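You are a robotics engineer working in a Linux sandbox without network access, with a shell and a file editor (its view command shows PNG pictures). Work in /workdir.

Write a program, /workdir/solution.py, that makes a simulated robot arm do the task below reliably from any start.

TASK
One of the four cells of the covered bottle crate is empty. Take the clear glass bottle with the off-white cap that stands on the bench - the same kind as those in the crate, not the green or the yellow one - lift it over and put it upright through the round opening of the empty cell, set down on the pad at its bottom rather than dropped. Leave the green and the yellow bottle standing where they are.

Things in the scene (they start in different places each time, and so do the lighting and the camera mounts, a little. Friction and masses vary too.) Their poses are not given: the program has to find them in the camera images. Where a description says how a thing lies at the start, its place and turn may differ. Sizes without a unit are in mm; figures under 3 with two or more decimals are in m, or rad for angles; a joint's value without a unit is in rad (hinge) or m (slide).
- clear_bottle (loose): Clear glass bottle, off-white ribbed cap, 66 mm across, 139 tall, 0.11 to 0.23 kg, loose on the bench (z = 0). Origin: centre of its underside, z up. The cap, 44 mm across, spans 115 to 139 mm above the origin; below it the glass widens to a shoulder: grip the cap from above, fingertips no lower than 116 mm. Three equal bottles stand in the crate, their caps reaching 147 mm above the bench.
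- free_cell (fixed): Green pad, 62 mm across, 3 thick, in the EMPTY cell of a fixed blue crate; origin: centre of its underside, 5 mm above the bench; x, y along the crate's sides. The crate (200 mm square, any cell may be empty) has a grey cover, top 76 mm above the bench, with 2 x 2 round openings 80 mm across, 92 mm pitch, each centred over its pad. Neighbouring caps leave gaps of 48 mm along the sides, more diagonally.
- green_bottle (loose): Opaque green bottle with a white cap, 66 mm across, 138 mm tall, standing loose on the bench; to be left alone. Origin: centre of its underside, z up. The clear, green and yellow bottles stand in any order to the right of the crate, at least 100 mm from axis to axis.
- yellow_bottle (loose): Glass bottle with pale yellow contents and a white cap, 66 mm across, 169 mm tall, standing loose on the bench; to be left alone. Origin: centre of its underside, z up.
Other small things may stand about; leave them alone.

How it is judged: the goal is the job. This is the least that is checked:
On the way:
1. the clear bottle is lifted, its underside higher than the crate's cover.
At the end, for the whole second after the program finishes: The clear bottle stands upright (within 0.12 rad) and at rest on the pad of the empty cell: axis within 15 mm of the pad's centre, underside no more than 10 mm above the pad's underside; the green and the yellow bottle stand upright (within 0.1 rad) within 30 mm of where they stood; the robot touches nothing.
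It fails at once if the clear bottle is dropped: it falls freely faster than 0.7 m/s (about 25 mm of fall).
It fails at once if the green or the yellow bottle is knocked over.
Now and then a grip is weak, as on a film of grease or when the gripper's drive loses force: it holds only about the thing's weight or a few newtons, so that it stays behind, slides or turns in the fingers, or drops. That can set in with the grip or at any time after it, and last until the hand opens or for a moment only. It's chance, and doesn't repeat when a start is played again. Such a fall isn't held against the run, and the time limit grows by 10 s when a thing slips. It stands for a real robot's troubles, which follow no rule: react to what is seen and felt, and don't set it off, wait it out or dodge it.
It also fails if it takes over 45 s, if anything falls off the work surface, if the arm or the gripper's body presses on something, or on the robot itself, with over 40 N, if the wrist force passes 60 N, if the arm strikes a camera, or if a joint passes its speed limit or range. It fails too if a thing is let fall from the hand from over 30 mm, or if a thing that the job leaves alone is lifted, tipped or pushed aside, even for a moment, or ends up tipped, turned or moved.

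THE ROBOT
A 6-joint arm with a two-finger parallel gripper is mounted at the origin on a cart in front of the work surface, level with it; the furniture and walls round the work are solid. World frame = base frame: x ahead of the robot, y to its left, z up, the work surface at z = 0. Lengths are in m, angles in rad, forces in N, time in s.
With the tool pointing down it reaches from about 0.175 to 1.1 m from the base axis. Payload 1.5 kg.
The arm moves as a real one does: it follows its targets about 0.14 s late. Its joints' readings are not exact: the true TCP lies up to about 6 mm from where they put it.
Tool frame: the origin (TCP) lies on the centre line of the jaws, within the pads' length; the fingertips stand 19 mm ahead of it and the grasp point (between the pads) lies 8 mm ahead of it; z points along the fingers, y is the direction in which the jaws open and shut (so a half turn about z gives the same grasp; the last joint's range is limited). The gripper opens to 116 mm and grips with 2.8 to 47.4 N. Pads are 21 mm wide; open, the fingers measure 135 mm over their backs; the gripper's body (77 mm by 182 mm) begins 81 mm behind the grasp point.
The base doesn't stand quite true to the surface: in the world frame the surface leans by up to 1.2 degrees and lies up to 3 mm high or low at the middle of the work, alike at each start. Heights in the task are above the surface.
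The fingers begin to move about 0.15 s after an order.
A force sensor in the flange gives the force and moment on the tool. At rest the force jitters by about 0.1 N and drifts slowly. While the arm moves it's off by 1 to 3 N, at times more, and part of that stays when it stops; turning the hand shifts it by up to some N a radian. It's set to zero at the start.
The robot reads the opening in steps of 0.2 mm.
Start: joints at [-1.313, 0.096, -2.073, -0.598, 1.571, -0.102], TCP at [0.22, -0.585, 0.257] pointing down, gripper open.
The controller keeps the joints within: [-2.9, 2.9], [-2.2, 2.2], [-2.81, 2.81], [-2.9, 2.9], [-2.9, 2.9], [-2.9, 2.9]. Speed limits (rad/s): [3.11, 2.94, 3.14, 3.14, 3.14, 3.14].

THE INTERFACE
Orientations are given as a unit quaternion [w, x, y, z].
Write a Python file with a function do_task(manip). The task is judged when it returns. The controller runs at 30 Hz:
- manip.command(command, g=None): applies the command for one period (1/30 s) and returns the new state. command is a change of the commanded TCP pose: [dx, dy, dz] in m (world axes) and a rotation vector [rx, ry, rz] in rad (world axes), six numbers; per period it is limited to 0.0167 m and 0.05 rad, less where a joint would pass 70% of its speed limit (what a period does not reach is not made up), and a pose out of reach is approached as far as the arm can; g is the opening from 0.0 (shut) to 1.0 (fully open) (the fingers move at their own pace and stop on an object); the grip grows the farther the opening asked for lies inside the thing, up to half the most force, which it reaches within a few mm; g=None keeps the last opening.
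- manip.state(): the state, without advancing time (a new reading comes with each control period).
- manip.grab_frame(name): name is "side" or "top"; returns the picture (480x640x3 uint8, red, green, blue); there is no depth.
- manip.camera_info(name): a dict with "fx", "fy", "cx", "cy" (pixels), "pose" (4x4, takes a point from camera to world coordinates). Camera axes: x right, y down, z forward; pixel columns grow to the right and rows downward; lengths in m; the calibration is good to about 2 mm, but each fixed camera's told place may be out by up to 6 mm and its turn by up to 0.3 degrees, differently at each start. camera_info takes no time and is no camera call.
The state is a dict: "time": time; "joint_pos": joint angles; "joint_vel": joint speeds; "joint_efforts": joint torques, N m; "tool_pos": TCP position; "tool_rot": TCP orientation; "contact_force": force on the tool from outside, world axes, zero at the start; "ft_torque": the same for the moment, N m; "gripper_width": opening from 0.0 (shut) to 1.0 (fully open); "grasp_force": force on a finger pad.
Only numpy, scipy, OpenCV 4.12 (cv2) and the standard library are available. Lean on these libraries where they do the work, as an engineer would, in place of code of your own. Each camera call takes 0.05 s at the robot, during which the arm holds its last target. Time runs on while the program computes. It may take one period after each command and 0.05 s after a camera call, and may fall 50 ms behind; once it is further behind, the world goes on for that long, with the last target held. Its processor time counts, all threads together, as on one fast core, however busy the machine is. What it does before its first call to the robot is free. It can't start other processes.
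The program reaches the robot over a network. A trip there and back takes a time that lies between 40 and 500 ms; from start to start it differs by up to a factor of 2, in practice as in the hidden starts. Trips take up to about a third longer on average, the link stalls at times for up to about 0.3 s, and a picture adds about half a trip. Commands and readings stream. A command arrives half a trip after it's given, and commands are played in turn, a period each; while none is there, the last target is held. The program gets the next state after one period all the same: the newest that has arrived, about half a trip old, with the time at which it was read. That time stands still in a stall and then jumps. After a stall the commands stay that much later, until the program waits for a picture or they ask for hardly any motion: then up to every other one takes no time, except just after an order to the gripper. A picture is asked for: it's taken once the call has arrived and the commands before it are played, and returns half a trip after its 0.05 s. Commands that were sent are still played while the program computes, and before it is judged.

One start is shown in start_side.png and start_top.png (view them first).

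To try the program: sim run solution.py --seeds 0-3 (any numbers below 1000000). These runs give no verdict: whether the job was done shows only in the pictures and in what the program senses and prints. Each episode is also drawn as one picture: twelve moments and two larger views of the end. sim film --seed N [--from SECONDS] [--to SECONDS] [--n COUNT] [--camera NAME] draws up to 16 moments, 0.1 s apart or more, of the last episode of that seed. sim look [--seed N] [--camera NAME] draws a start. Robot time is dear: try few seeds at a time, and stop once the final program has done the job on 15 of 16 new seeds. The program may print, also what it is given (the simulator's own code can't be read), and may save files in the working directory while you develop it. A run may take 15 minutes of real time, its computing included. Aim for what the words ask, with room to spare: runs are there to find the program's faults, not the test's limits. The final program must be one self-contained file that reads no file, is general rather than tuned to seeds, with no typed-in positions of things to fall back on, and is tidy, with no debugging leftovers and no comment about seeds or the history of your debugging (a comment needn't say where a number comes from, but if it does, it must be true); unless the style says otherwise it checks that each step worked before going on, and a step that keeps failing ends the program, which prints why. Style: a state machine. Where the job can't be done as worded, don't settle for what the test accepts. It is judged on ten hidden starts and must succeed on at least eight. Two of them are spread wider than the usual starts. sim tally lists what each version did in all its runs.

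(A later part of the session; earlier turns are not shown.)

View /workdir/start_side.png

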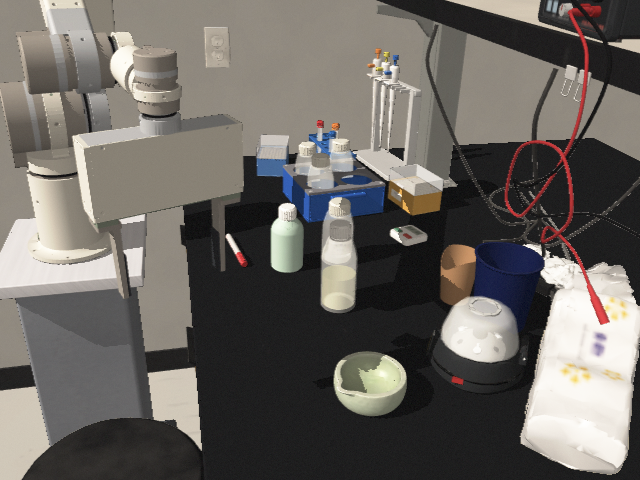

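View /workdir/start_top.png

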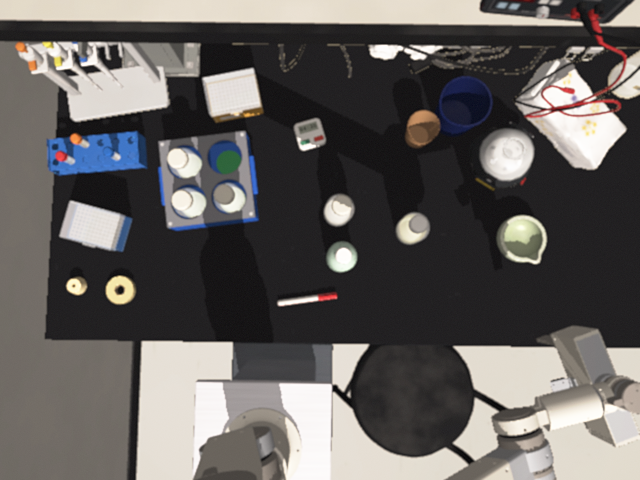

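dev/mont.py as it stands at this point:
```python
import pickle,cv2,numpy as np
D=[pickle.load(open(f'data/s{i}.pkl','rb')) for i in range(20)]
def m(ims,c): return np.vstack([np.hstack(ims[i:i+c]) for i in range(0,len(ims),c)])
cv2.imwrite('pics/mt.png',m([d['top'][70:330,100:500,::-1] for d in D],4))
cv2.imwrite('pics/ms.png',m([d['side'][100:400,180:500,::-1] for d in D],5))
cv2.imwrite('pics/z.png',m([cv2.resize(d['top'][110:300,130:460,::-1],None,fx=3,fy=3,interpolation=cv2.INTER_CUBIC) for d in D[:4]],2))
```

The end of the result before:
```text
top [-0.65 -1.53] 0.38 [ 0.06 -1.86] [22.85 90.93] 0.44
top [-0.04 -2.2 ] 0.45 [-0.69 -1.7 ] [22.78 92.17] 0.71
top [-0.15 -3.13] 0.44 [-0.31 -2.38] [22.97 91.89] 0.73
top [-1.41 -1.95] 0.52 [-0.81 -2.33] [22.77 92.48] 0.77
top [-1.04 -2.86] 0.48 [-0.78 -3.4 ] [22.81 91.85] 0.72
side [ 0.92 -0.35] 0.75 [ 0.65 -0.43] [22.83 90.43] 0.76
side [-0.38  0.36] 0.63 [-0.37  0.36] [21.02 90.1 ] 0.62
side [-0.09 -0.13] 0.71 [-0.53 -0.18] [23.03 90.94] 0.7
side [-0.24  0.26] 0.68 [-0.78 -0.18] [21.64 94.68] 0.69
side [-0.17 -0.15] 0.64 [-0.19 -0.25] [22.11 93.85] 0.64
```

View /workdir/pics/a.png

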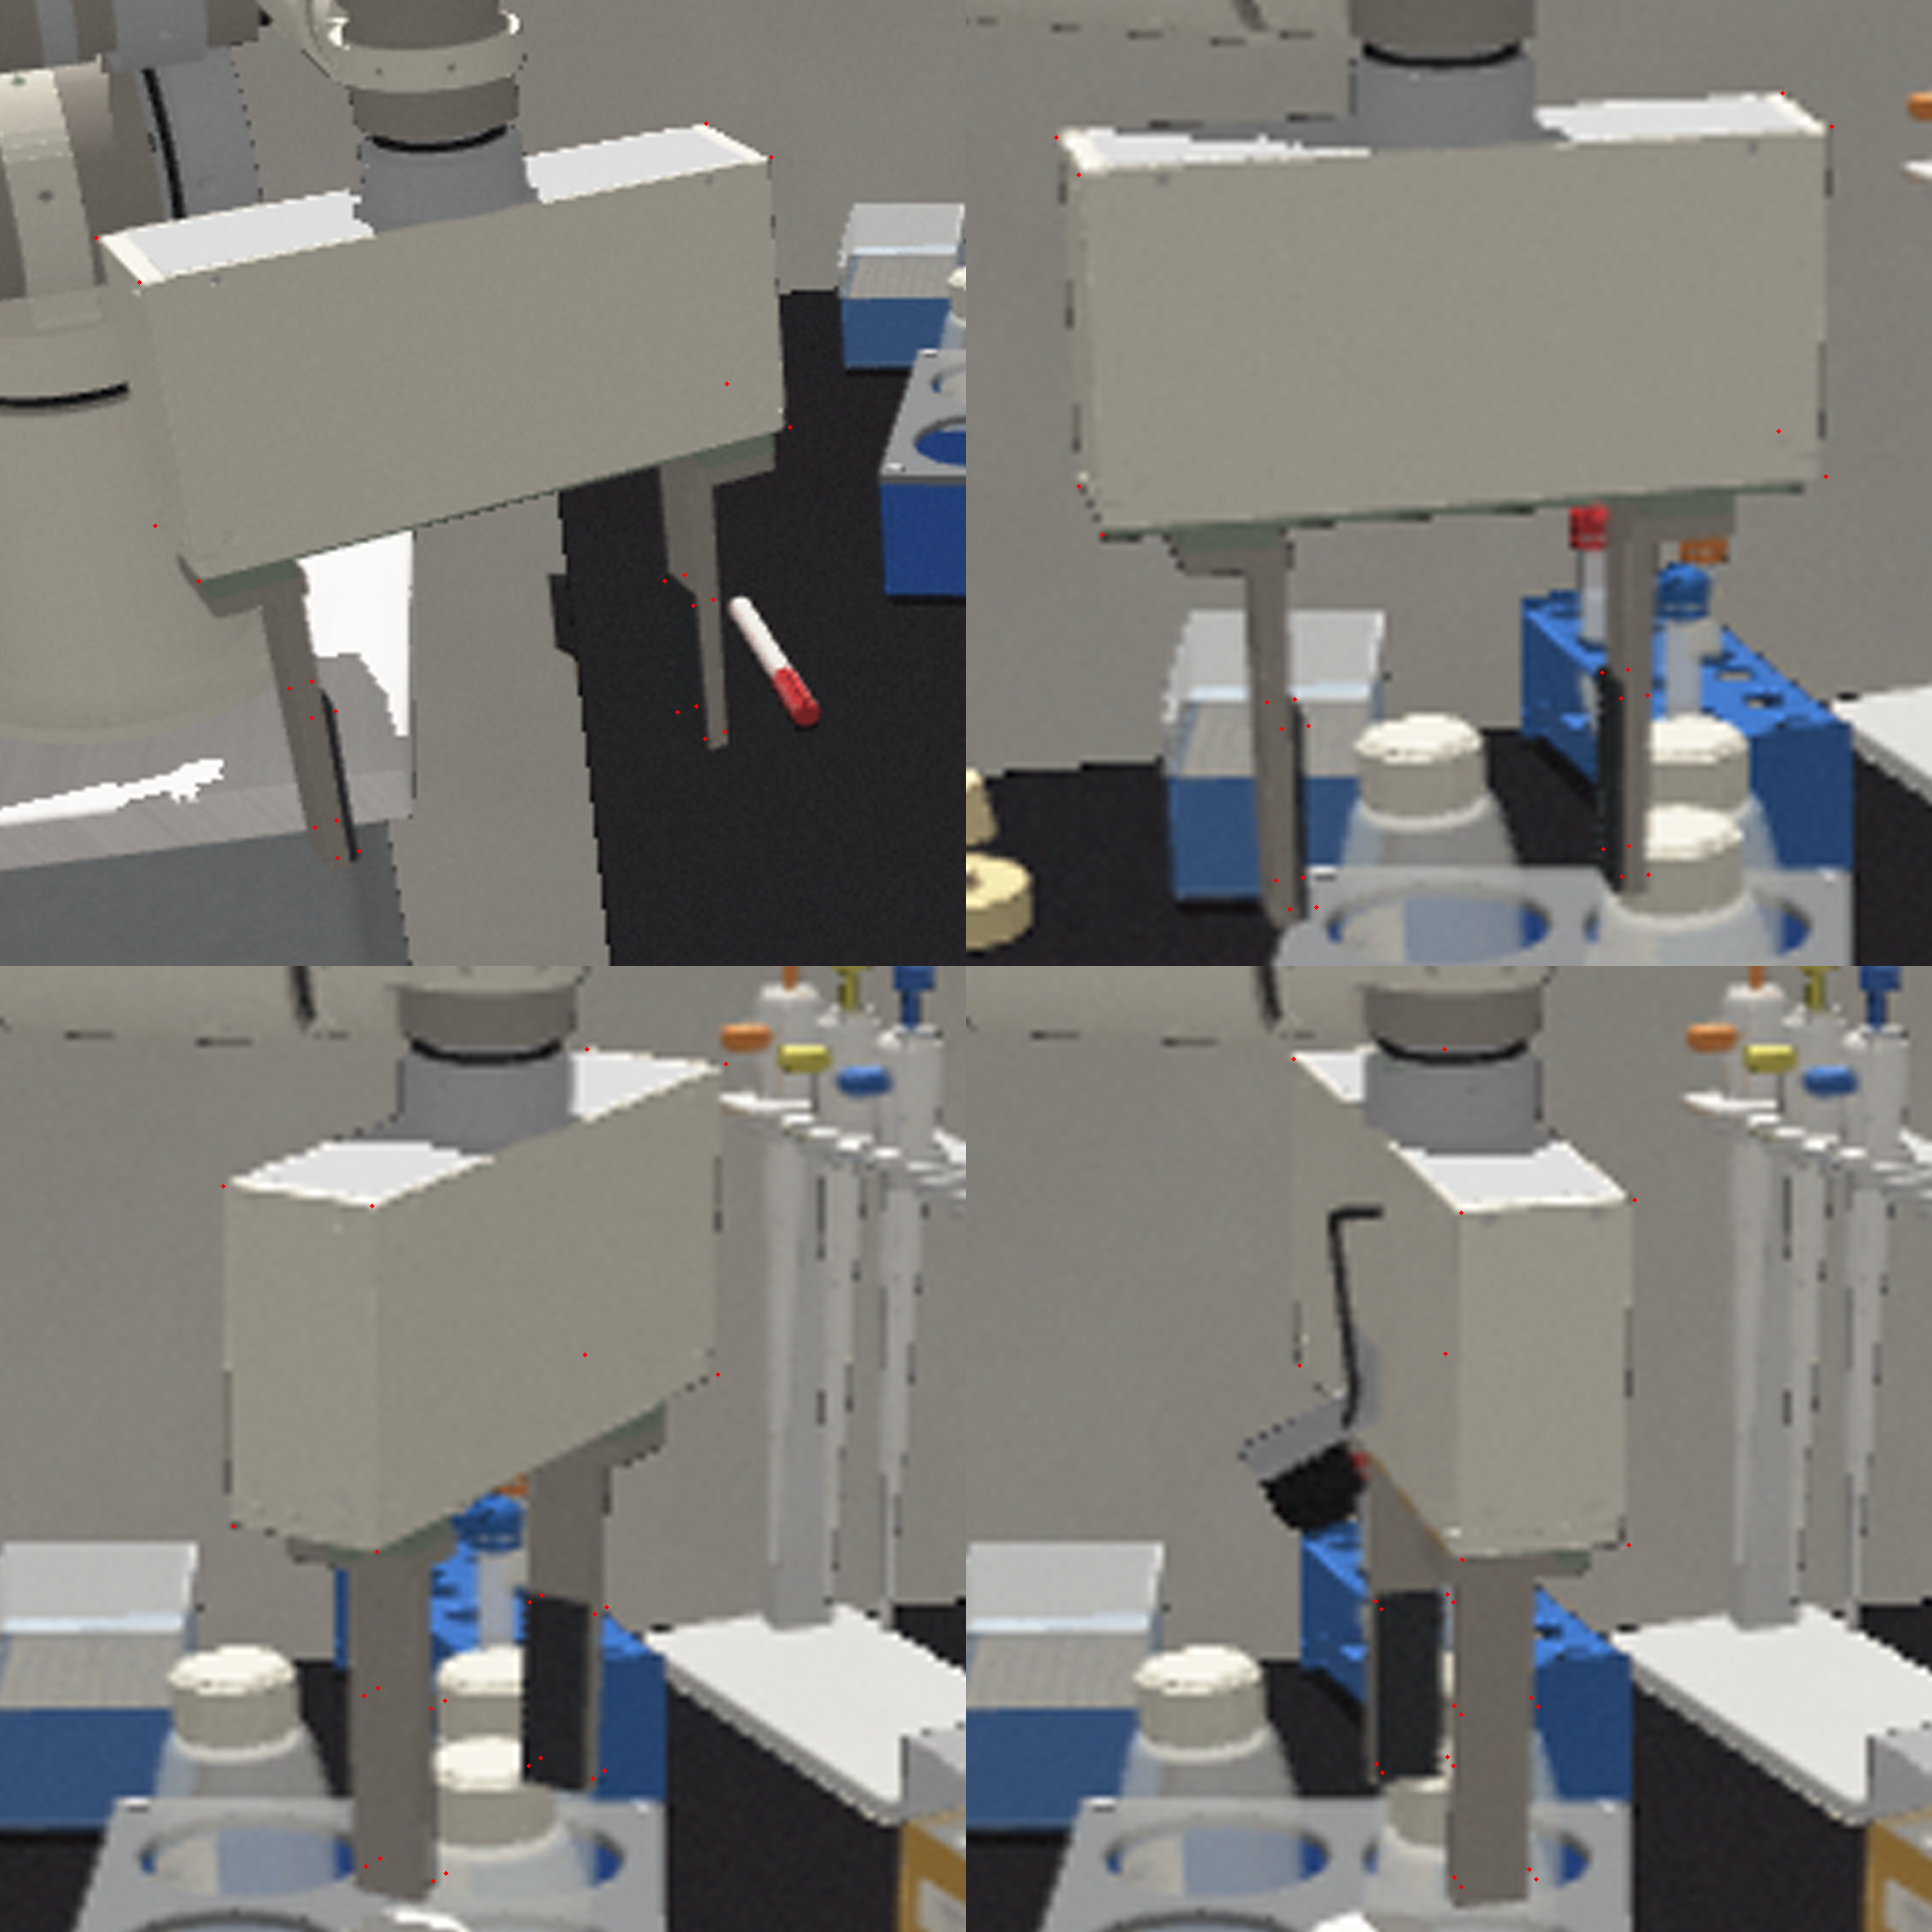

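```bash
cd /workdir; cat > dev/part_vision.py <<'E'
"""Put the clear bottle from the bench into the empty cell of the crate.

Known outlines (bottles, crate cover, the gripper's own body) are fitted to the edges in both
pictures. Seeing the gripper ties each camera to the arm, so that the errors of the cameras'
poses and of the joint readings cancel. The job itself is the state machine `Job`.
"""
from collections import namedtuple
from itertools import permutations

import cv2
import numpy as np
from scipy.optimize import least_squares
from scipy.spatial.transform import Rotation

cv2.setNumThreads(1)
UP = np.array([0.0, 0.0, 1.0])

# Bottles as (height, radius) rings; the last ring is the rim of the cap's top.
PROFILES = {
    "clear": [(0.003, 0.031), (0.070, 0.0325), (0.088, 0.0305), (0.102, 0.027), (0.138, 0.022)],
    "yellow": [(0.003, 0.032), (0.095, 0.0325), (0.115, 0.0305), (0.130, 0.026), (0.168, 0.019)],
    "green": [(0.003, 0.033), (0.095, 0.033), (0.104, 0.030), (0.137, 0.017)],
}
BOTTLE_RADIUS, BOTTLE_MIDDLE, CAP_WIDTH = 0.033, 0.06, 0.044
CRATE_SIDE, PITCH, OPENING_RADIUS = 0.200, 0.092, 0.040
COVER_TOP, PAD_TOP = 0.076, 0.008

# The gripper's body in the tool frame.
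BODY_HALF_SIZE = (0.0225, 0.0915)
BODY_TOP_Z, BODY_BOTTOM_Z = -0.1765, -0.0905
FINGERTIP, FULL_OPENING = 0.019, 0.116


# ---------------------------------------------------------------- pictures and outlines

class View:
    """One picture with its camera model. An outline is a pair (pixels, outward normals)."""

    def __init__(self, rgb, info):
        self.rgb = rgb
        self.focal = np.array([info["fx"], info["fy"]])
        self.centre = np.array([info["cx"], info["cy"]])
        pose = np.array(info["pose"])
        self.axes, self.origin = pose[:3, :3], pose[:3, 3]
        self.grey = cv2.cvtColor(rgb, cv2.COLOR_RGB2GRAY)
        smooth = cv2.GaussianBlur(self.grey.astype(np.float32), (0, 0), 0.6)
        self.gradient = cv2.merge([cv2.Sobel(smooth, -1, 1, 0), cv2.Sobel(smooth, -1, 0, 1)]) / 8

    def project(self, points):
        local = (np.asarray(points) - self.origin) @ self.axes
        return local[..., :2] / local[..., 2:] * self.focal + self.centre

    def ray(self, pixel):
        direction = self.axes @ np.r_[(pixel - self.centre) / self.focal, 1.0]
        return direction / np.linalg.norm(direction)

    def at_height(self, pixel, z):
        ray = self.ray(pixel)
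        return self.origin + ray * (z - self.origin[2]) / ray[2]

    def edge_strength(self, pixels, normals, offsets):
        """The drop in brightness along each of N normals, at M offsets from its pixel: (N, M)."""
        grid = (pixels[:, None] + offsets).astype(np.float32)
        gradient = cv2.remap(self.gradient, grid, None, cv2.INTER_LINEAR)
        return -(gradient[..., 0] * normals[:, :1] + gradient[..., 1] * normals[:, 1:])

    def search(self, outline, reach):
        """The whole-pixel shift that lays an outline best on the edges, and a score from 0 to 1."""
        span = np.arange(-reach, reach + 1.0)
        shifts = np.stack(np.meshgrid(span, span), -1).reshape(-1, 2)
        scores = np.sqrt(np.clip(self.edge_strength(*outline, shifts) / 40, 0, 1)).mean(0)
        return shifts[scores.argmax()], scores.max()

    def refine(self, model, params):
        """Fit model(params), an outline, to the edges near it. Also returns the share that fits."""
        steps = np.linspace(-2.5, 2.5, 41)
        for _ in range(2):
            pixels, normals = model(params)
            strength = self.edge_strength(pixels, normals, normals[:, None] * steps[:, None])
            peak = strength.max(1)
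            found = (peak > 6) & (np.abs(steps[strength.argmax(1)]) < steps[-1])
            if found.sum() < 8:
                return params, 0.0
            weights = np.clip(strength - 0.7 * peak[:, None], 0, None) + 1e-9
            edges = pixels + normals * (weights @ steps / weights.sum(1))[:, None]
            fit = least_squares(lambda p: ((model(p)[0] - edges) * normals).sum(1)[found], params,
                                loss="soft_l1", f_scale=0.5, x_scale="jac", max_nfev=12)
            params = fit.x
        return params, np.sum(np.abs(fit.fun) < 1.0) / len(pixels)

    def match(self, outline, reach):
        """The sub-pixel shift of an outline, which may swell a little, and the share that fits."""
        pixels, normals = outline
        start = np.r_[self.search(outline, reach)[0], 0.0]
        params, share = self.refine(lambda p: (pixels + p[:2] + normals * p[2], normals), start)
        return params[:2], share


def circle(centre, radius):
    angles = np.linspace(0, 2 * np.pi, 32, endpoint=False)
    return centre + radius * np.c_[np.cos(angles), np.sin(angles), np.zeros_like(angles)]


def polygon_outline(corners, count):
    """Evenly spaced points along a convex polygon in the picture, with their outward normals."""
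    sides = np.roll(corners, -1, axis=0) - corners
    lengths = np.linalg.norm(sides, axis=1)
    along = np.r_[0, np.cumsum(lengths)]
    at = (np.arange(count) + 0.5) / count * along[-1]
    side = np.searchsorted(along, at) - 1
    tangents = sides[side] / lengths[side, None]
    pixels = corners[side] + tangents * (at - along[side])[:, None]
    normals = tangents[:, ::-1] * [1, -1]
    return pixels, normals * np.sign(((pixels - corners.mean(0)) * normals).sum(1))[:, None]


def hull_outline(view, points, count):
    hull = cv2.convexHull(view.project(points).astype(np.float32))
    return polygon_outline(hull[:, 0].astype(float), count)


def join(*outlines):
    return tuple(np.vstack(part) for part in zip(*outlines))


def silhouette(view, base, kind):
    return hull_outline(view, np.vstack([circle(base + z * UP, r) for z, r in PROFILES[kind]]), 64)


def cap_outline(view, base, kind):
    z, radius = PROFILES[kind][-1]
    return polygon_outline(view.project(circle(base + z * UP, radius)), 40)


def crate_square(cell, yaw, side):
    """The corners of a square about the crate's centre, the first one towards the empty cell."""
    corners = np.array([[-1, -1, 0], [1, -1, 0], [1, 1, 0], [-1, 1, 0]]) * side / 2
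    return cell + Rotation.from_euler("z", yaw).apply(corners + [PITCH / 2, PITCH / 2, 0])


def cover_outline(view, x, y, yaw):
    opening = np.array([x, y, COVER_TOP])
    rim = polygon_outline(view.project(crate_square(opening, yaw, CRATE_SIDE)), 96)
    holes = [polygon_outline(view.project(circle(centre, OPENING_RADIUS)), 32)
             for centre in crate_square(opening, yaw, PITCH)]
    return join(rim, *[(pixels, -normals) for pixels, normals in holes])


# ---------------------------------------------------------------- finding things

# A thing's upright axis as the cameras see it: for each camera's name, the pixel of a point on
# the axis and that point's height above the bench. `base` is its foot by the top camera alone.
Sighting = namedtuple("Sighting", "base marks")


def mark(view, base, height, shift):
    return view.project(base + height * UP) + shift, height


def find_crate(top, side):
    """The sighting of the empty cell and the feet of the three other cells, or None."""
    green = cv2.inRange(cv2.cvtColor(top.rgb, cv2.COLOR_RGB2HSV), (50, 85, 35), (85, 255, 255))
    _, _, stats, centres = cv2.connectedComponentsWithStats(green)
    best_score, best = 0.0, None
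    for area, pixel in zip(stats[1:, cv2.CC_STAT_AREA], centres[1:]):
        if not 60 < area < 1200:
            continue
        x, y, _ = top.at_height(pixel, (PAD_TOP + COVER_TOP) / 2)
        for yaw in np.radians(np.arange(0, 360, 4)):
            shift, score = top.search(cover_outline(top, x, y, yaw), 7)
            if score > best_score:
                opening = top.at_height(top.project([x, y, COVER_TOP]) + shift, COVER_TOP)
                best_score, best = score, np.r_[opening[:2], yaw]
    if best is None:
        return None
    (x, y, yaw), share = top.refine(lambda p: cover_outline(top, *p), best)
    if share < 0.5:
        return None
    cell = np.array([x, y, 0.0])
    filled = crate_square(cell, yaw, PITCH)[1:]
    shift, _ = side.match(join(*[cap_outline(side, foot + PAD_TOP * UP, "clear") for foot in filled]), 12)
    marks = {"top": mark(top, cell, COVER_TOP, 0),
             "side": mark(side, cell, PAD_TOP + PROFILES["clear"][-1][0], shift)}
    return Sighting(cell, marks), filled


def round_blobs(top):
    """The feet of the bright things in the top picture that are about as wide as a bottle."""
    radius = BOTTLE_RADIUS * top.focal[0] / (top.origin[2] - BOTTLE_MIDDLE)
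    depth = cv2.distanceTransform((top.grey > 85).astype(np.uint8), cv2.DIST_L2, cv2.DIST_MASK_PRECISE)
    peaks = (depth == cv2.dilate(depth, np.ones((21, 21)))) & (np.abs(depth / radius - 1) < 0.3)
    centres = cv2.connectedComponentsWithStats(cv2.dilate(peaks.astype(np.uint8), np.ones((9, 9))))[3]
    return [top.at_height(pixel, BOTTLE_MIDDLE) * [1, 1, 0] for pixel in centres[1:]]


def sight_bottle(top, side, guess, kind):
    """The sighting of a bottle of this kind standing near `guess`, and how well it fits (0 to 1)."""
    shift, top_share = top.match(silhouette(top, guess, kind), 4)
    top_mark = mark(top, guess, BOTTLE_MIDDLE, shift)
    base = top.at_height(*top_mark) * [1, 1, 0]
    cap = cap_outline(side, base, kind)
    shift, _ = side.search(join(cap, silhouette(side, base, kind)), 11)
    score = side.search((cap[0] + shift, cap[1]), 2)[1]
    shift = shift + side.match((cap[0] + shift, cap[1]), 2)[0]
    marks = {"top": top_mark, "side": mark(side, base, PROFILES[kind][-1][0], shift)}
    return Sighting(base, marks), min(top_share, score)


def body_tint(top, base):
    """How green and how yellow a bottle's body looks from above, its cap left out."""
    body = np.zeros_like(top.grey)
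    for height, radius, value in ((0.03, 0.027, 1), (0.14, 0.022, 0)):
        cv2.fillConvexPoly(body, np.rint(top.project(circle(base + height * UP, radius))).astype(np.int32), value)
    red, green, blue = np.median(top.rgb[body > 0], axis=0) + 1
    return green / red - 1, 1 - blue / green
E
cat > dev/t3.py <<'E'
import sys,pickle,time; sys.path.insert(0,'dev')
from part_vision import *
np.set_printoptions(precision=1,suppress=True,linewidth=200)
for i in range(20):
    d=pickle.load(open(f'data/s{i}.pkl','rb'));t=time.process_time()
    top,side=View(d['top'],d['top_info']),View(d['side'],d['side_info'])
    cell,filled=find_crate(top,side)
    sh=lambda s:s.marks['side'][0]-side.project(s.base+s.marks['side'][1]*UP)
    print(i,cell.base*1000,sh(cell),[top.match(cap_outline(top,f+PAD_TOP*UP,'clear'),2)[0] for f in filled])
    for b in round_blobs(top):
        r={k:sight_bottle(top,side,b,k) for k in PROFILES}
        k=max(r,key=lambda k:r[k][1]);s=r[k][0]
        if r[k][1]>.42: print('    ',k,s.base*1000,' '.join('%.2f'%v[1] for v in r.values()),sh(s),'%.3f %.3f'%body_tint(top,s.base),'capdiff',top.match(cap_outline(top,s.base,k),1)[0])
    print('   t',round(time.process_time()-t,2))
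E
python3 dev/t3.py
```

```text
0 [603.9 143.5   0. ] [3.3 3.8] [array([-0.4,  0.9]), array([-0.6,  0.5]), array([-0.2,  1. ])]
     yellow [ 822.7 -653.2    0. ] 0.19 0.42 0.25 [ 3.9 -5.5] -0.075 0.071 capdiff [2.1 1.4]
     clear [731.  -90.1   0. ] 0.47 0.44 0.33 [10.4 -0.8] -0.004 0.024 capdiff [3.3 4.6]
     clear [630.2  55.7   0. ] 0.70 0.56 0.59 [2.8 0.7] 0.013 0.077 capdiff [-0.2  1. ]
     yellow [ 612.  -196.5    0. ] 0.85 0.88 0.85 [4.1 1.7] -0.017 0.150 capdiff [-1.9 -0.5]
     clear [541.3  30.7   0. ] 0.87 0.80 0.61 [2.9 0.5] 0.013 0.069 capdiff [-0.7  0.7]
     clear [517.  120.3   0. ] 0.84 0.75 0.69 [2.5 1.2] 0.013 0.076 capdiff [-0.4  1.4]
     clear [ 487.8 -463.8    0. ] 0.94 0.12 0.60 [6.1 2.5] -0.018 0.072 capdiff [ 0.6 -0.4]
     green [ 479.8 -188.1    0. ] 0.77 0.45 0.85 [5.3 3.4] 0.080 0.142 capdiff [ 0.3 -0.4]
   t 0.63
1 [491.1  14.    0. ] [-4.6  1.7] [array([-2.4,  1.7]), array([-2.1,  2.2]), array([-2.3,  2.2])]
     clear [739.1 -96.6   0. ] 0.44 0.36 0.36 [ 1.6 -1.3] -0.004 0.008 capdiff [3.4 5.5]
     green [606.4  77.8   0. ] 0.77 0.73 0.78 [-4.6 -1.5] 0.008 0.041 capdiff [-1.6  1.9]
     green [ 588.8 -173.8    0. ] 0.75 0.13 0.90 [-2.8  1.2] 0.108 0.100 capdiff [0.2 0.3]
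     clear [579.3 -11.1   0. ] 0.86 0.77 0.81 [-4.9 -1.8] 0.008 0.041 capdiff [-2.1  1.2]
     clear [517.5 104.8   0. ] 0.81 0.78 0.80 [-4.1 -0.9] 0.008 0.037 capdiff [-1.5  1.8]
     yellow [ 500.8 -202.4    0. ] 0.32 0.89 0.36 [-2.6  0. ] -0.016 0.075 capdiff [-1.3 -1.3]
     yellow [485.8  -2.5   0. ] 0.44 0.56 0.51 [ 0.2 -5.2] 0.526 -0.017 capdiff [-2.1  2.3]
     clear [ 477.9 -333.9    0. ] 0.89 0.71 0.74 [-2.4 -0.8] -0.013 0.030 capdiff [-0.9 -1. ]
   t 0.44
2 [489.  194.7   0. ] [-0.7  3.3] [array([-1.5,  2.5]), array([-1.1,  2.3]), array([-0.6,  2.7])]
     clear [ 735.5 -101.6    0. ] 0.47 0.44 0.36 [ 4.9 -1.6] 0.000 0.000 capdiff [3.4 5. ]
     clear [581.2 202.8   0. ] 0.58 0.50 0.55 [-0.2  1. ] 0.008 0.033 capdiff [-0.   2.3]
     yellow [583.3 107.8   0. ] 0.34 0.64 0.34 [-0.3 11.7] 0.008 0.024 capdiff [0.8 2.7]
     clear [ 530.5 -135.6    0. ] 0.96 0.45 0.79 [1.1 2.2] -0.012 0.012 capdiff [ 1.6 -1.3]
     yellow [ 514.9 -340.3    0. ] 0.36 0.81 0.31 [-2.  -1.2] -0.012 0.058 capdiff [-0.9  1.3]
     green [488.4 176.1   0. ] 0.34 0.31 0.44 [6.7 9.8] 0.550 0.240 capdiff [-1.   1.9]
     clear [493.9 105.7   0. ] 0.88 0.78 0.81 [-0.4  0.5] 0.004 0.020 capdiff [-0.8  2.2]
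     green [ 422.6 -187.     0. ] 0.83 0.57 0.96 [0.5 1.2] 0.111 0.090 capdiff [-0.2  0.6]
   t 0.43
3 [555.   67.2   0. ] [-0.9  1.5] [array([-1.8,  2.5]), array([-2.6,  2.6]), array([-2.6,  2.3])]
     clear [728.3 -96.5   0. ] 0.47 0.47 0.34 [ 6.5 -3.3] -0.004 -0.012 capdiff [3.1 4.4]
     clear [ 586.7 -269.1    0. ] 0.80 0.70 0.72 [2.1 1.1] -0.005 -0.010 capdiff [1.2 0.9]
     clear [548.1  54.1   0. ] 0.44 0.25 0.23 [-0.7 10.6] 0.908 0.341 capdiff [0.7 2.7]
     green [ 513.4 -376.2    0. ] 0.66 0.17 0.96 [3.4 0.2] 0.112 0.112 capdiff [ 0.4 -0.7]
     clear [530.  -20.8   0. ] 0.86 0.75 0.75 [ 0.1 -2. ] 0.037 0.022 capdiff [-2.4  1. ]
     yellow [ 498.  -169.5    0. ] 0.37 0.89 0.41 [3.7 0.4] -0.005 0.062 capdiff [-1.1 -2.5]
     yellow [441.1   1.4   0. ] 0.86 0.91 0.76 [ 3.7 -3.7] 0.042 0.022 capdiff [-1.9  2.1]
   t 0.45
4 [479.3 134.1   0. ] [-4.  -0.9] [array([-2.1,  2.6]), array([-1.7,  2.7]), array([-1.7,  2.7])]
     clear [741.2 -95.2   0. ] 0.47 0.42 0.36 [ 2.9 -5.7] -0.004 0.012 capdiff [3.4 5.3]
     green [ 644.  -257.9    0. ] 0.73 0.81 0.89 [-1.7 -2.9] 0.101 0.115 capdiff [-0.4 -1.6]
     green [595.7 207.2   0. ] 0.61 0.56 0.67 [-5.4 -3.2] 0.018 0.039 capdiff [0.1 4.1]
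     clear [ 566.1 -189.2    0. ] 0.88 0.81 0.83 [-3.1 -2.9] -0.017 0.026 capdiff [-2.5 -0.5]
     green [571.6 114.7   0. ] 0.62 0.67 0.72 [-5.6 -4.1] 0.013 0.043 capdiff [-1.5  3.3]
     yellow [ 490.4 -321.2    0. ] 0.32 0.84 0.20 [-4.  -3.2] -0.017 0.094 capdiff [-1.   0.8]
     green [503.8 229.9   0. ] 0.67 0.59 0.72 [-4.9 -3.5] 0.018 0.039 capdiff [0.2 3.3]
   t 0.53
5 [506.   52.4   0. ] [-4.  -0.1] [array([-0.9,  2.6]), array([-0.8,  2.5]), array([-1.7,  2.4])]
     clear [733.5 -97.5   0. ] 0.47 0.42 0.33 [ 5.  -4.9] -0.004 -0.016 capdiff [3.  5.5]
     green [ 615.1 -213.7    0. ] 0.85 0.88 0.97 [ 0.3 -2.1] 0.080 0.125 capdiff [ 0.  -1.9]
     clear [ 555.4 -379.7    0. ] 0.72 0.72 0.68 [-0.8 -3.7] -0.010 -0.026 capdiff [-1.3 -0.8]
     yellow [ 475.4 -206.     0. ] 0.39 0.96 0.26 [ 0.6 -1.7] -0.015 0.059 capdiff [ 0.9 -2. ]
     yellow [413.   63.6   0. ] 0.25 0.62 0.28 [-2.4 -4.4] 0.032 0.009 capdiff [-0.7  1.9]
   t 0.4
6 [533.4  32.7   0. ] [-0.9 -0.3] [array([-1.2,  1.6]), array([-0.8,  1.9]), array([-1. ,  1.8])]
     clear [736.6 -98.8   0. ] 0.45 0.41 0.36 [ 5.5 -5.2] -0.008 -0.004 capdiff [4.3 6.6]
     green [634.2 120.6   0. ] 0.58 0.56 0.59 [-1.4 -3.3] 0.044 0.033 capdiff [-0.3  2.2]
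     clear [627.3  28.4   0. ] 0.70 0.44 0.53 [-1.4 -3.6] 0.044 0.033 capdiff [-0.6  1.8]
     yellow [ 552.8 -252.1    0. ] 0.80 0.84 0.70 [ 2.4 12. ] -0.025 -0.021 capdiff [-0.6  0.2]
     yellow [ 475.5 -378.3    0. ] 0.35 0.86 0.23 [-2.2 -4.5] -0.025 0.052 capdiff [-0.9  1.4]
     green [ 414.8 -209.4    0. ] 0.74 0.94 0.95 [ 0.3 -2.4] 0.107 0.082 capdiff [-1.1  0.4]
   t 0.52
7 [565.6  -8.4   0. ] [-7.2  1.2] [array([-0.5,  1.2]), array([-0.3,  1.6]), array([-0.5,  1.1])]
     clear [742.6 -95.1   0. ] 0.45 0.39 0.34 [-0.6 -2.2] -0.008 -0.004 capdiff [1. 1.]
     clear [656.2   6.3   0. ] 0.55 0.48 0.41 [-7.4 -2.3] 0.049 0.042 capdiff [-0.9  0.3]
     clear [635.2  96.9   0. ] 0.48 0.47 0.38 [-4.4 -2. ] 0.044 0.042 capdiff [-1. -2.]
     clear [639.  -32.9   0. ] 0.47 0.38 0.38 [-4.9 -8.8] -0.032 0.009 capdiff [0.3 1.8]
     green [ 623.1 -207.1    0. ] 0.77 0.31 0.97 [-5.   0.2] 0.104 0.108 capdiff [ 0.2 -2. ]
     clear [552.2  83.9   0. ] 0.75 0.62 0.61 [-7.6 -1.5] 0.043 0.042 capdiff [-0.3  1.3]
     clear [547.4 -13.4   0. ] 0.50 0.42 0.39 [-2.6  2.9] 0.350 0.101 capdiff [0.3 1.1]
     yellow [ 457.8 -144.1    0. ] 0.83 0.94 0.39 [-6.7  0.1] -0.015 0.079 capdiff [-1.5 -1.5]
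     clear [ 436.1 -372.5    0. ] 0.78 0.30 0.71 [-4.8 -0.3] -0.020 -0.005 capdiff [-0.2 -1.4]
   t 0.57
8 [542.  113.6   0. ] [-4.9  0.6] [array([-1.9,  1.8]), array([-1.5,  1.7]), array([-1.2,  2.1])]
     clear [737.6 -95.6   0. ] 0.44 0.38 0.41 [ 1.5 -1.7] -0.004 -0.004 capdiff [3.1 5.4]
     yellow [630.8  97.8   0. ] 0.28 0.53 0.31 [-4.2  9.2] 0.014 0.013 capdiff [-0.1  3.2]
     yellow [ 600.9 -174.2    0. ] 0.42 0.89 0.45 [-3.7 -0. ] -0.009 0.082 capdiff [1.2 0.4]
     clear [534.4 100.8   0. ] 0.59 0.39 0.41 [-1.3  8.6] 0.963 0.353 capdiff [2.9 2.4]
     green [ 473.2 -242.7    0. ] 0.80 0.34 0.80 [-4.3 -1. ] 0.110 0.094 capdiff [-0.8  0.9]
     clear [ 421.1 -418.2    0. ] 0.89 0.78 0.73 [-3.3 -1.9] -0.021 -0.002 capdiff [ 0.3 -0.2]
   t 0.55
9 [440.3 151.1   0. ] [-1.   3.3] [array([-1.3,  2.8]), array([-0.9,  2.7]), array([-0.4,  2.9])]
     clear [734.6 -98.7   0. ] 0.45 0.36 0.33 [ 7.5 -2. ] -0.004 -0.020 capdiff [3.6 6.5]
     green [ 640.6 -212.9    0. ] 0.77 0.30 0.95 [0.9 1.1] 0.067 0.146 capdiff [-0.4 -1. ]
     clear [ 574.8 -292.7    0. ] 0.72 0.49 0.72 [2.4 0.2] -0.005 -0.002 capdiff [-0.9 -1.6]
     clear [546.6  78.5   0. ] 0.78 0.50 0.41 [-0.7  0.3] 0.037 0.013 capdiff [-0.4  2.1]
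     yellow [ 505.8 -360.3    0. ] 0.31 0.86 0.17 [2.7 0.4] -0.005 0.096 capdiff [ 0.3 -0.9]
     clear [456.1  61.8   0. ] 0.78 0.75 0.76 [-1.2  0.1] 0.035 0.011 capdiff [-1.1  2.5]
     clear [436.7 136.2   0. ] 0.55 0.37 0.44 [11.6 10.4] 0.814 0.355 capdiff [3.3 0.9]
   t 0.47
10 [487.7 150.2   0. ] [-3.  -0.9] [array([-1.4,  1.6]), array([-1.2,  1.6]), array([-0.7,  1.8])]
     clear [734.9 -95.1   0. ] 0.45 0.44 0.33 [ 3.7 -4.3] -0.012 0.012 capdiff [3.4 4.9]
     yellow [ 603.7 -243.1    0. ] 0.47 0.91 0.35 [-0.7 -3.3] -0.026 0.119 capdiff [-1.  -1.2]
     yellow [ 505.5 -316.7    0. ] 0.67 0.87 0.86 [-2.  13.5] 0.076 0.106 capdiff [0.1 1.1]
     clear [486.5 -88.1   0. ] 0.73 0.62 0.54 [-1.8 -1.2] -0.021 0.030 capdiff [-0.9 -1.2]
   t 0.37
11 [497.1  35.4   0. ] [-4.6  2.5] [array([-0.6,  1.4]), array([-0.5,  1.4]), array([-1.2,  1.4])]
     clear [735.5 -94.1   0. ] 0.45 0.38 0.34 [ 2.3 -2.6] -0.004 -0.004 capdiff [4.  6.7]
     green [ 638.6 -181.3    0. ] 0.82 0.88 0.98 [-2.6  0.2] 0.116 0.092 capdiff [-0.6 -1.8]
     clear [ 493.3 -168.9    0. ] 0.97 0.94 0.89 [ -3.  -12.1] -0.018 0.065 capdiff [ 2.3 -1.5]
     clear [426.3 145.    0. ] 0.77 0.42 0.61 [-5.3 -0.2] 0.027 0.026 capdiff [-0.6  2. ]
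     clear [ 423.6 -314.7    0. ] 0.75 0.56 0.72 [-2.1  0.9] -0.019 -0.005 capdiff [ 1.3 -0.5]
   t 0.43
12 [642.6 188.4   0. ] [ 1.3 -1.4] [array([-1.7,  2.4]), array([-2.2,  2.2]), array([-2.1,  2.2])]
     clear [727.5 -97.    0. ] 0.44 0.41 0.34 [ 7.2 -4.7] -0.012 0.012 capdiff [1. 1.]
     green [618.4 102.8   0. ] 0.55 0.55 0.72 [ 1.1 -5. ] 0.018 0.062 capdiff [-1.5  2.1]
     green [556.1 219.8   0. ] 0.73 0.45 0.74 [ 1.2 -3.5] 0.023 0.066 capdiff [-0.1  2.6]
     yellow [527.9 127.1   0. ] 0.68 0.72 0.69 [ 4.7 -3.9] 0.018 0.061 capdiff [0.4 3.2]
     clear [ 507.7 -244.7    0. ] 0.83 0.59 0.77 [ 2.6 -3.6] -0.018 0.032 capdiff [0.1 0.2]
     green [ 453.2 -385.1    0. ] 0.52 0.68 0.72 [ 5.7 -5.5] 0.098 0.092 capdiff [-0.3 -1.9]
     yellow [ 415.1 -161.4    0. ] 0.39 0.84 0.36 [ 2.5 -3.3] -0.017 0.120 capdiff [-1.7 -2.4]
   t 0.5
13 [575.2  86.    0. ] [-4.2  1.3] [array([-1.3,  2.7]), array([-1. ,  2.8]), array([-1. ,  2.8])]
     clear [740.1 -95.8   0. ] 0.48 0.42 0.39 [ 3.6 -2.2] -0.004 0.004 capdiff [3.9 5.4]
     clear [ 638.5 -220.9    0. ] 0.80 0.72 0.73 [-3.4 -0.1] -0.009 0.017 capdiff [0.9 1. ]
     clear [556.7  71.2   0. ] 0.44 0.44 0.44 [-12.    3.9] -0.011 -0.022 capdiff [0.3 0.3]
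     green [ 495.5 -332.9    0. ] 0.72 0.68 0.94 [-1.8 -1.2] 0.122 0.095 capdiff [ 1.  -1.6]
     yellow [ 488.7 -189.8    0. ] 0.41 0.93 0.35 [-0.6 -0.8] -0.009 0.080 capdiff [-0.  -2.4]
   t 0.41
14 [393.4 211.5   0. ] [-2.2  4.2] [array([-0.6,  3.1]), array([-0.4,  3. ]), array([0.1, 3.1])]
     clear [732.5 -90.2   0. ] 0.44 0.41 0.31 [ 6.5 -0.2] -0.012 0.022 capdiff [4.1 6.9]
     clear [ 600.4 -156.8    0. ] 0.89 0.84 0.89 [ -1.2 -11.6] -0.021 0.114 capdiff [-1.5 -1.8]
     clear [ 571.6 -412.2    0. ] 0.88 0.33 0.59 [-0.9  2.1] -0.022 0.055 capdiff [0.9 1.1]
     green [ 444.2 -174.4    0. ] 0.76 0.23 0.89 [0.1 3.2] 0.094 0.111 capdiff [-0.4 -0.6]
     clear [412.1 123.6   0. ] 0.75 0.73 0.71 [-1.8  1.5] 0.009 0.051 capdiff [-0.4  2.3]
   t 0.41
15 [576.2 187.8   0. ] [-1.4  2.7] [array([-1.2,  1.8]), array([-1. ,  1.9]), array([-0.7,  2. ])]
     yellow [ 820.2 -637.1    0. ] 0.22 0.44 0.35 [ 2.3 -2.2] -0.098 0.025 capdiff [1.9 1. ]
     clear [734.7 -93.8   0. ] 0.47 0.42 0.34 [ 6.3 -1.5] -0.008 0.000 capdiff [1. 1.]
     clear [666.4 165.8   0. ] 0.55 0.44 0.36 [-1.7  0.2] 0.039 0.033 capdiff [-0.3  1.7]
     clear [642.1  77.4   0. ] 0.55 0.47 0.41 [-1.8 -0.2] 0.034 0.037 capdiff [-0.3  1.9]
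     clear [566.6 124.5   0. ] 0.50 0.30 0.23 [-5.2  3.6] -0.008 0.004 capdiff [1. 1.]
     clear [ 555.9 -221.     0. ] 0.81 0.39 0.70 [-0.7  2.1] -0.015 0.000 capdiff [1.5 0.4]
     green [ 484.5 -129.4    0. ] 0.83 0.43 0.96 [-0.8  2. ] 0.108 0.107 capdiff [0.  0.8]
     yellow [ 466.6 -361.8    0. ] 0.33 0.88 0.20 [-0.5  0.9] -0.015 0.044 capdiff [1.  0.3]
   t 0.69
16 [603.8  79.5   0. ] [-0.9  1.4] [array([-0.9,  2.5]), array([-0.9,  2.3]), array([-1.5,  2. ])]
     clear [ 732.4 -101.5    0. ] 0.45 0.38 0.34 [ 7.3 -3.6] -0.004 -0.008 capdiff [1. 1.]
     green [ 607.6 -245.     0. ] 0.82 0.88 0.97 [ 2.3 -0.8] 0.109 0.104 capdiff [ 0.3 -1.8]
     clear [585.8  66.6   0. ] 0.48 0.45 0.33 [12.5  3.1] 0.045 0.046 capdiff [0.8 1. ]
     clear [520.6 183.1   0. ] 0.62 0.45 0.56 [ 2.1 11.5] 0.038 0.027 capdiff [-0.   1.9]
     yellow [ 519.1 -361.7    0. ] 0.39 0.88 0.29 [-0.1 -1.3] -0.005 0.087 capdiff [0.6 1.1]
     green [512.8  89.9   0. ] 0.72 0.69 0.73 [-0.9 -2. ] 0.028 0.018 capdiff [-1.2  1.9]
     clear [ 480.2 -236.1    0. ] 0.95 0.67 0.69 [ 1.5 -0.9] -0.014 -0.005 capdiff [-1.  -0.9]
   t 0.47
17 [586.1  24.4   0. ] [-1.4  2.8] [array([-1.8,  2.3]), array([-2.1,  1.7]), array([-1.5,  1.9])]
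     clear [729.9 -93.9   0. ] 0.44 0.39 0.33 [ 6.4 -0.7] 0.004 0.020 capdiff [3.3 5.4]
     yellow [ 608.7 -231.2    0. ] 0.86 0.89 0.80 [1.3 2.2] -0.010 0.116 capdiff [ 0.9 -0.4]
     clear [570.4  17.3   0. ] 0.52 0.43 0.52 [11.1 12.6] 0.547 0.227 capdiff [1.5 1.1]
     clear [577.4 -66.9   0. ] 0.92 0.48 0.45 [-0.7 -0.8] 0.037 0.067 capdiff [-1.4  0.7]
     clear [ 489.8 -193.5    0. ] 0.72 0.55 0.63 [2.8 2.4] -0.009 0.028 capdiff [ 0.8 -2.7]
     clear [493.4  32.1   0. ] 0.81 0.78 0.78 [-0.8 -0. ] 0.032 0.067 capdiff [-2.   1.5]
     yellow [483.5 -61.1   0. ] 0.86 0.91 0.69 [-4.1 -2.8] 0.018 0.107 capdiff [-2.4  0.6]
     green [ 449.4 -341.6    0. ] 0.67 0.21 0.84 [1.2 2.3] 0.064 0.142 capdiff [ 1.8 -0.3]
   t 0.59
18 [441.7 160.1   0. ] [-4.3 -0.6] [array([-2.1,  2.4]), array([-2.2,  2.4]), array([-1.4,  2.8])]
     clear [735.7 -91.7   0. ] 0.47 0.44 0.34 [ 3.6 -5.7] -0.004 0.014 capdiff [1. 1.]
     green [ 629.2 -176.2    0. ] 0.85 0.92 0.99 [-1.8 -1.3] 0.087 0.113 capdiff [ 0.3 -0.9]
     clear [524.2 127.1   0. ] 0.42 0.34 0.33 [-2.1 -5.1] 0.009 0.067 capdiff [-2.6 -2.9]
     clear [508.   50.6   0. ] 0.81 0.78 0.79 [-4.3 -3.7] 0.008 0.045 capdiff [-1.6  1.9]
     yellow [ 488.5 -189.4    0. ] 0.40 0.95 0.35 [-3.2 -1.9] -0.016 0.075 capdiff [-0.   0.2]
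     green [444.9 141.9   0. ] 0.38 0.40 0.45 [-11.    7.2] 0.523 0.217 capdiff [2.  4.1]
     green [419.1  72.9   0. ] 0.80 0.83 0.86 [-4.7 -3.9] 0.008 0.043 capdiff [-1.8  2.2]
     clear [ 418.1 -276.2    0. ] 0.84 0.80 0.74 [-2.7 -0.7] -0.021 0.038 capdiff [2.1 0.3]
   t 0.54
19 [480.5 238.    0. ] [-3.5  2.4] [array([-1.6,  2.7]), array([-1.6,  2.9]), array([-1. ,  2.9])]
     clear [738.2 -89.5   0. ] 0.47 0.42 0.34 [ 3.4 -1.7] -0.004 0.012 capdiff [4.1 6.5]
     clear [ 587.9 -285.5    0. ] 0.88 0.46 0.62 [-0.4  1.6] -0.011 0.014 capdiff [ 1.2 -0.3]
     green [480.3 226.6   0. ] 0.41 0.28 0.45 [-8.6  9.7] 0.960 0.379 capdiff [ 0.5 -0.1]
     green [ 469.5 -330.9    0. ] 0.74 0.06 0.94 [-2.2  1.6] 0.100 0.102 capdiff [0.1 0.8]
     yellow [ 435.8 -180.     0. ] 0.85 0.95 0.33 [-1.9  1.1] -0.009 0.094 capdiff [-0.1 -1.5]
   t 0.43
```

```bash
cd /workdir; cat > dev/t4.py <<'E'
import sys,pickle,time; sys.path.insert(0,'dev')
from part_vision import *
def m(ims,c): return np.vstack([np.hstack(ims[i:i+c]) for i in range(0,len(ims),c)])
def crop(v,c,k,n,outs):
    c=np.round(c)-n/k/2
    im=cv2.warpAffine(v.rgb[...,::-1],np.array([[k,0,-c[0]*k],[0,k,-c[1]*k]],float),(n,n),flags=cv2.INTER_CUBIC)
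    for o in outs:
        for q in (o-c)*k: cv2.circle(im,tuple(q.round().astype(int).tolist()),1,(0,0,255),-1)
    return im
A=[];B=[]
for i in (2,5,14,17):
    d=pickle.load(open(f'data/s{i}.pkl','rb'))
    top,side=View(d['top'],d['top_info']),View(d['side'],d['side_info'])
    cell,filled=find_crate(top,side)
    A.append(crop(top,top.project((filled[1]+cell.base)/2+.1*UP),5,480,[cap_outline(top,f+PAD_TOP*UP,'clear')[0] for f in filled]))
    p={2:(.5305,-.1356),5:(.555,-.38),14:(.5716,-.412),17:(.49,-.1935)}[i]
    s,_=sight_bottle(top,side,np.r_[p,0],'clear')
    B.append(crop(top,s.marks['top'][0],10,480,[cap_outline(top,s.base,'clear')[0],silhouette(top,s.base,'clear')[0]]))
cv2.imwrite('pics/a.png',m(A+B,4))
E
python3 dev/t4.py
```

View /workdir/pics/a.png

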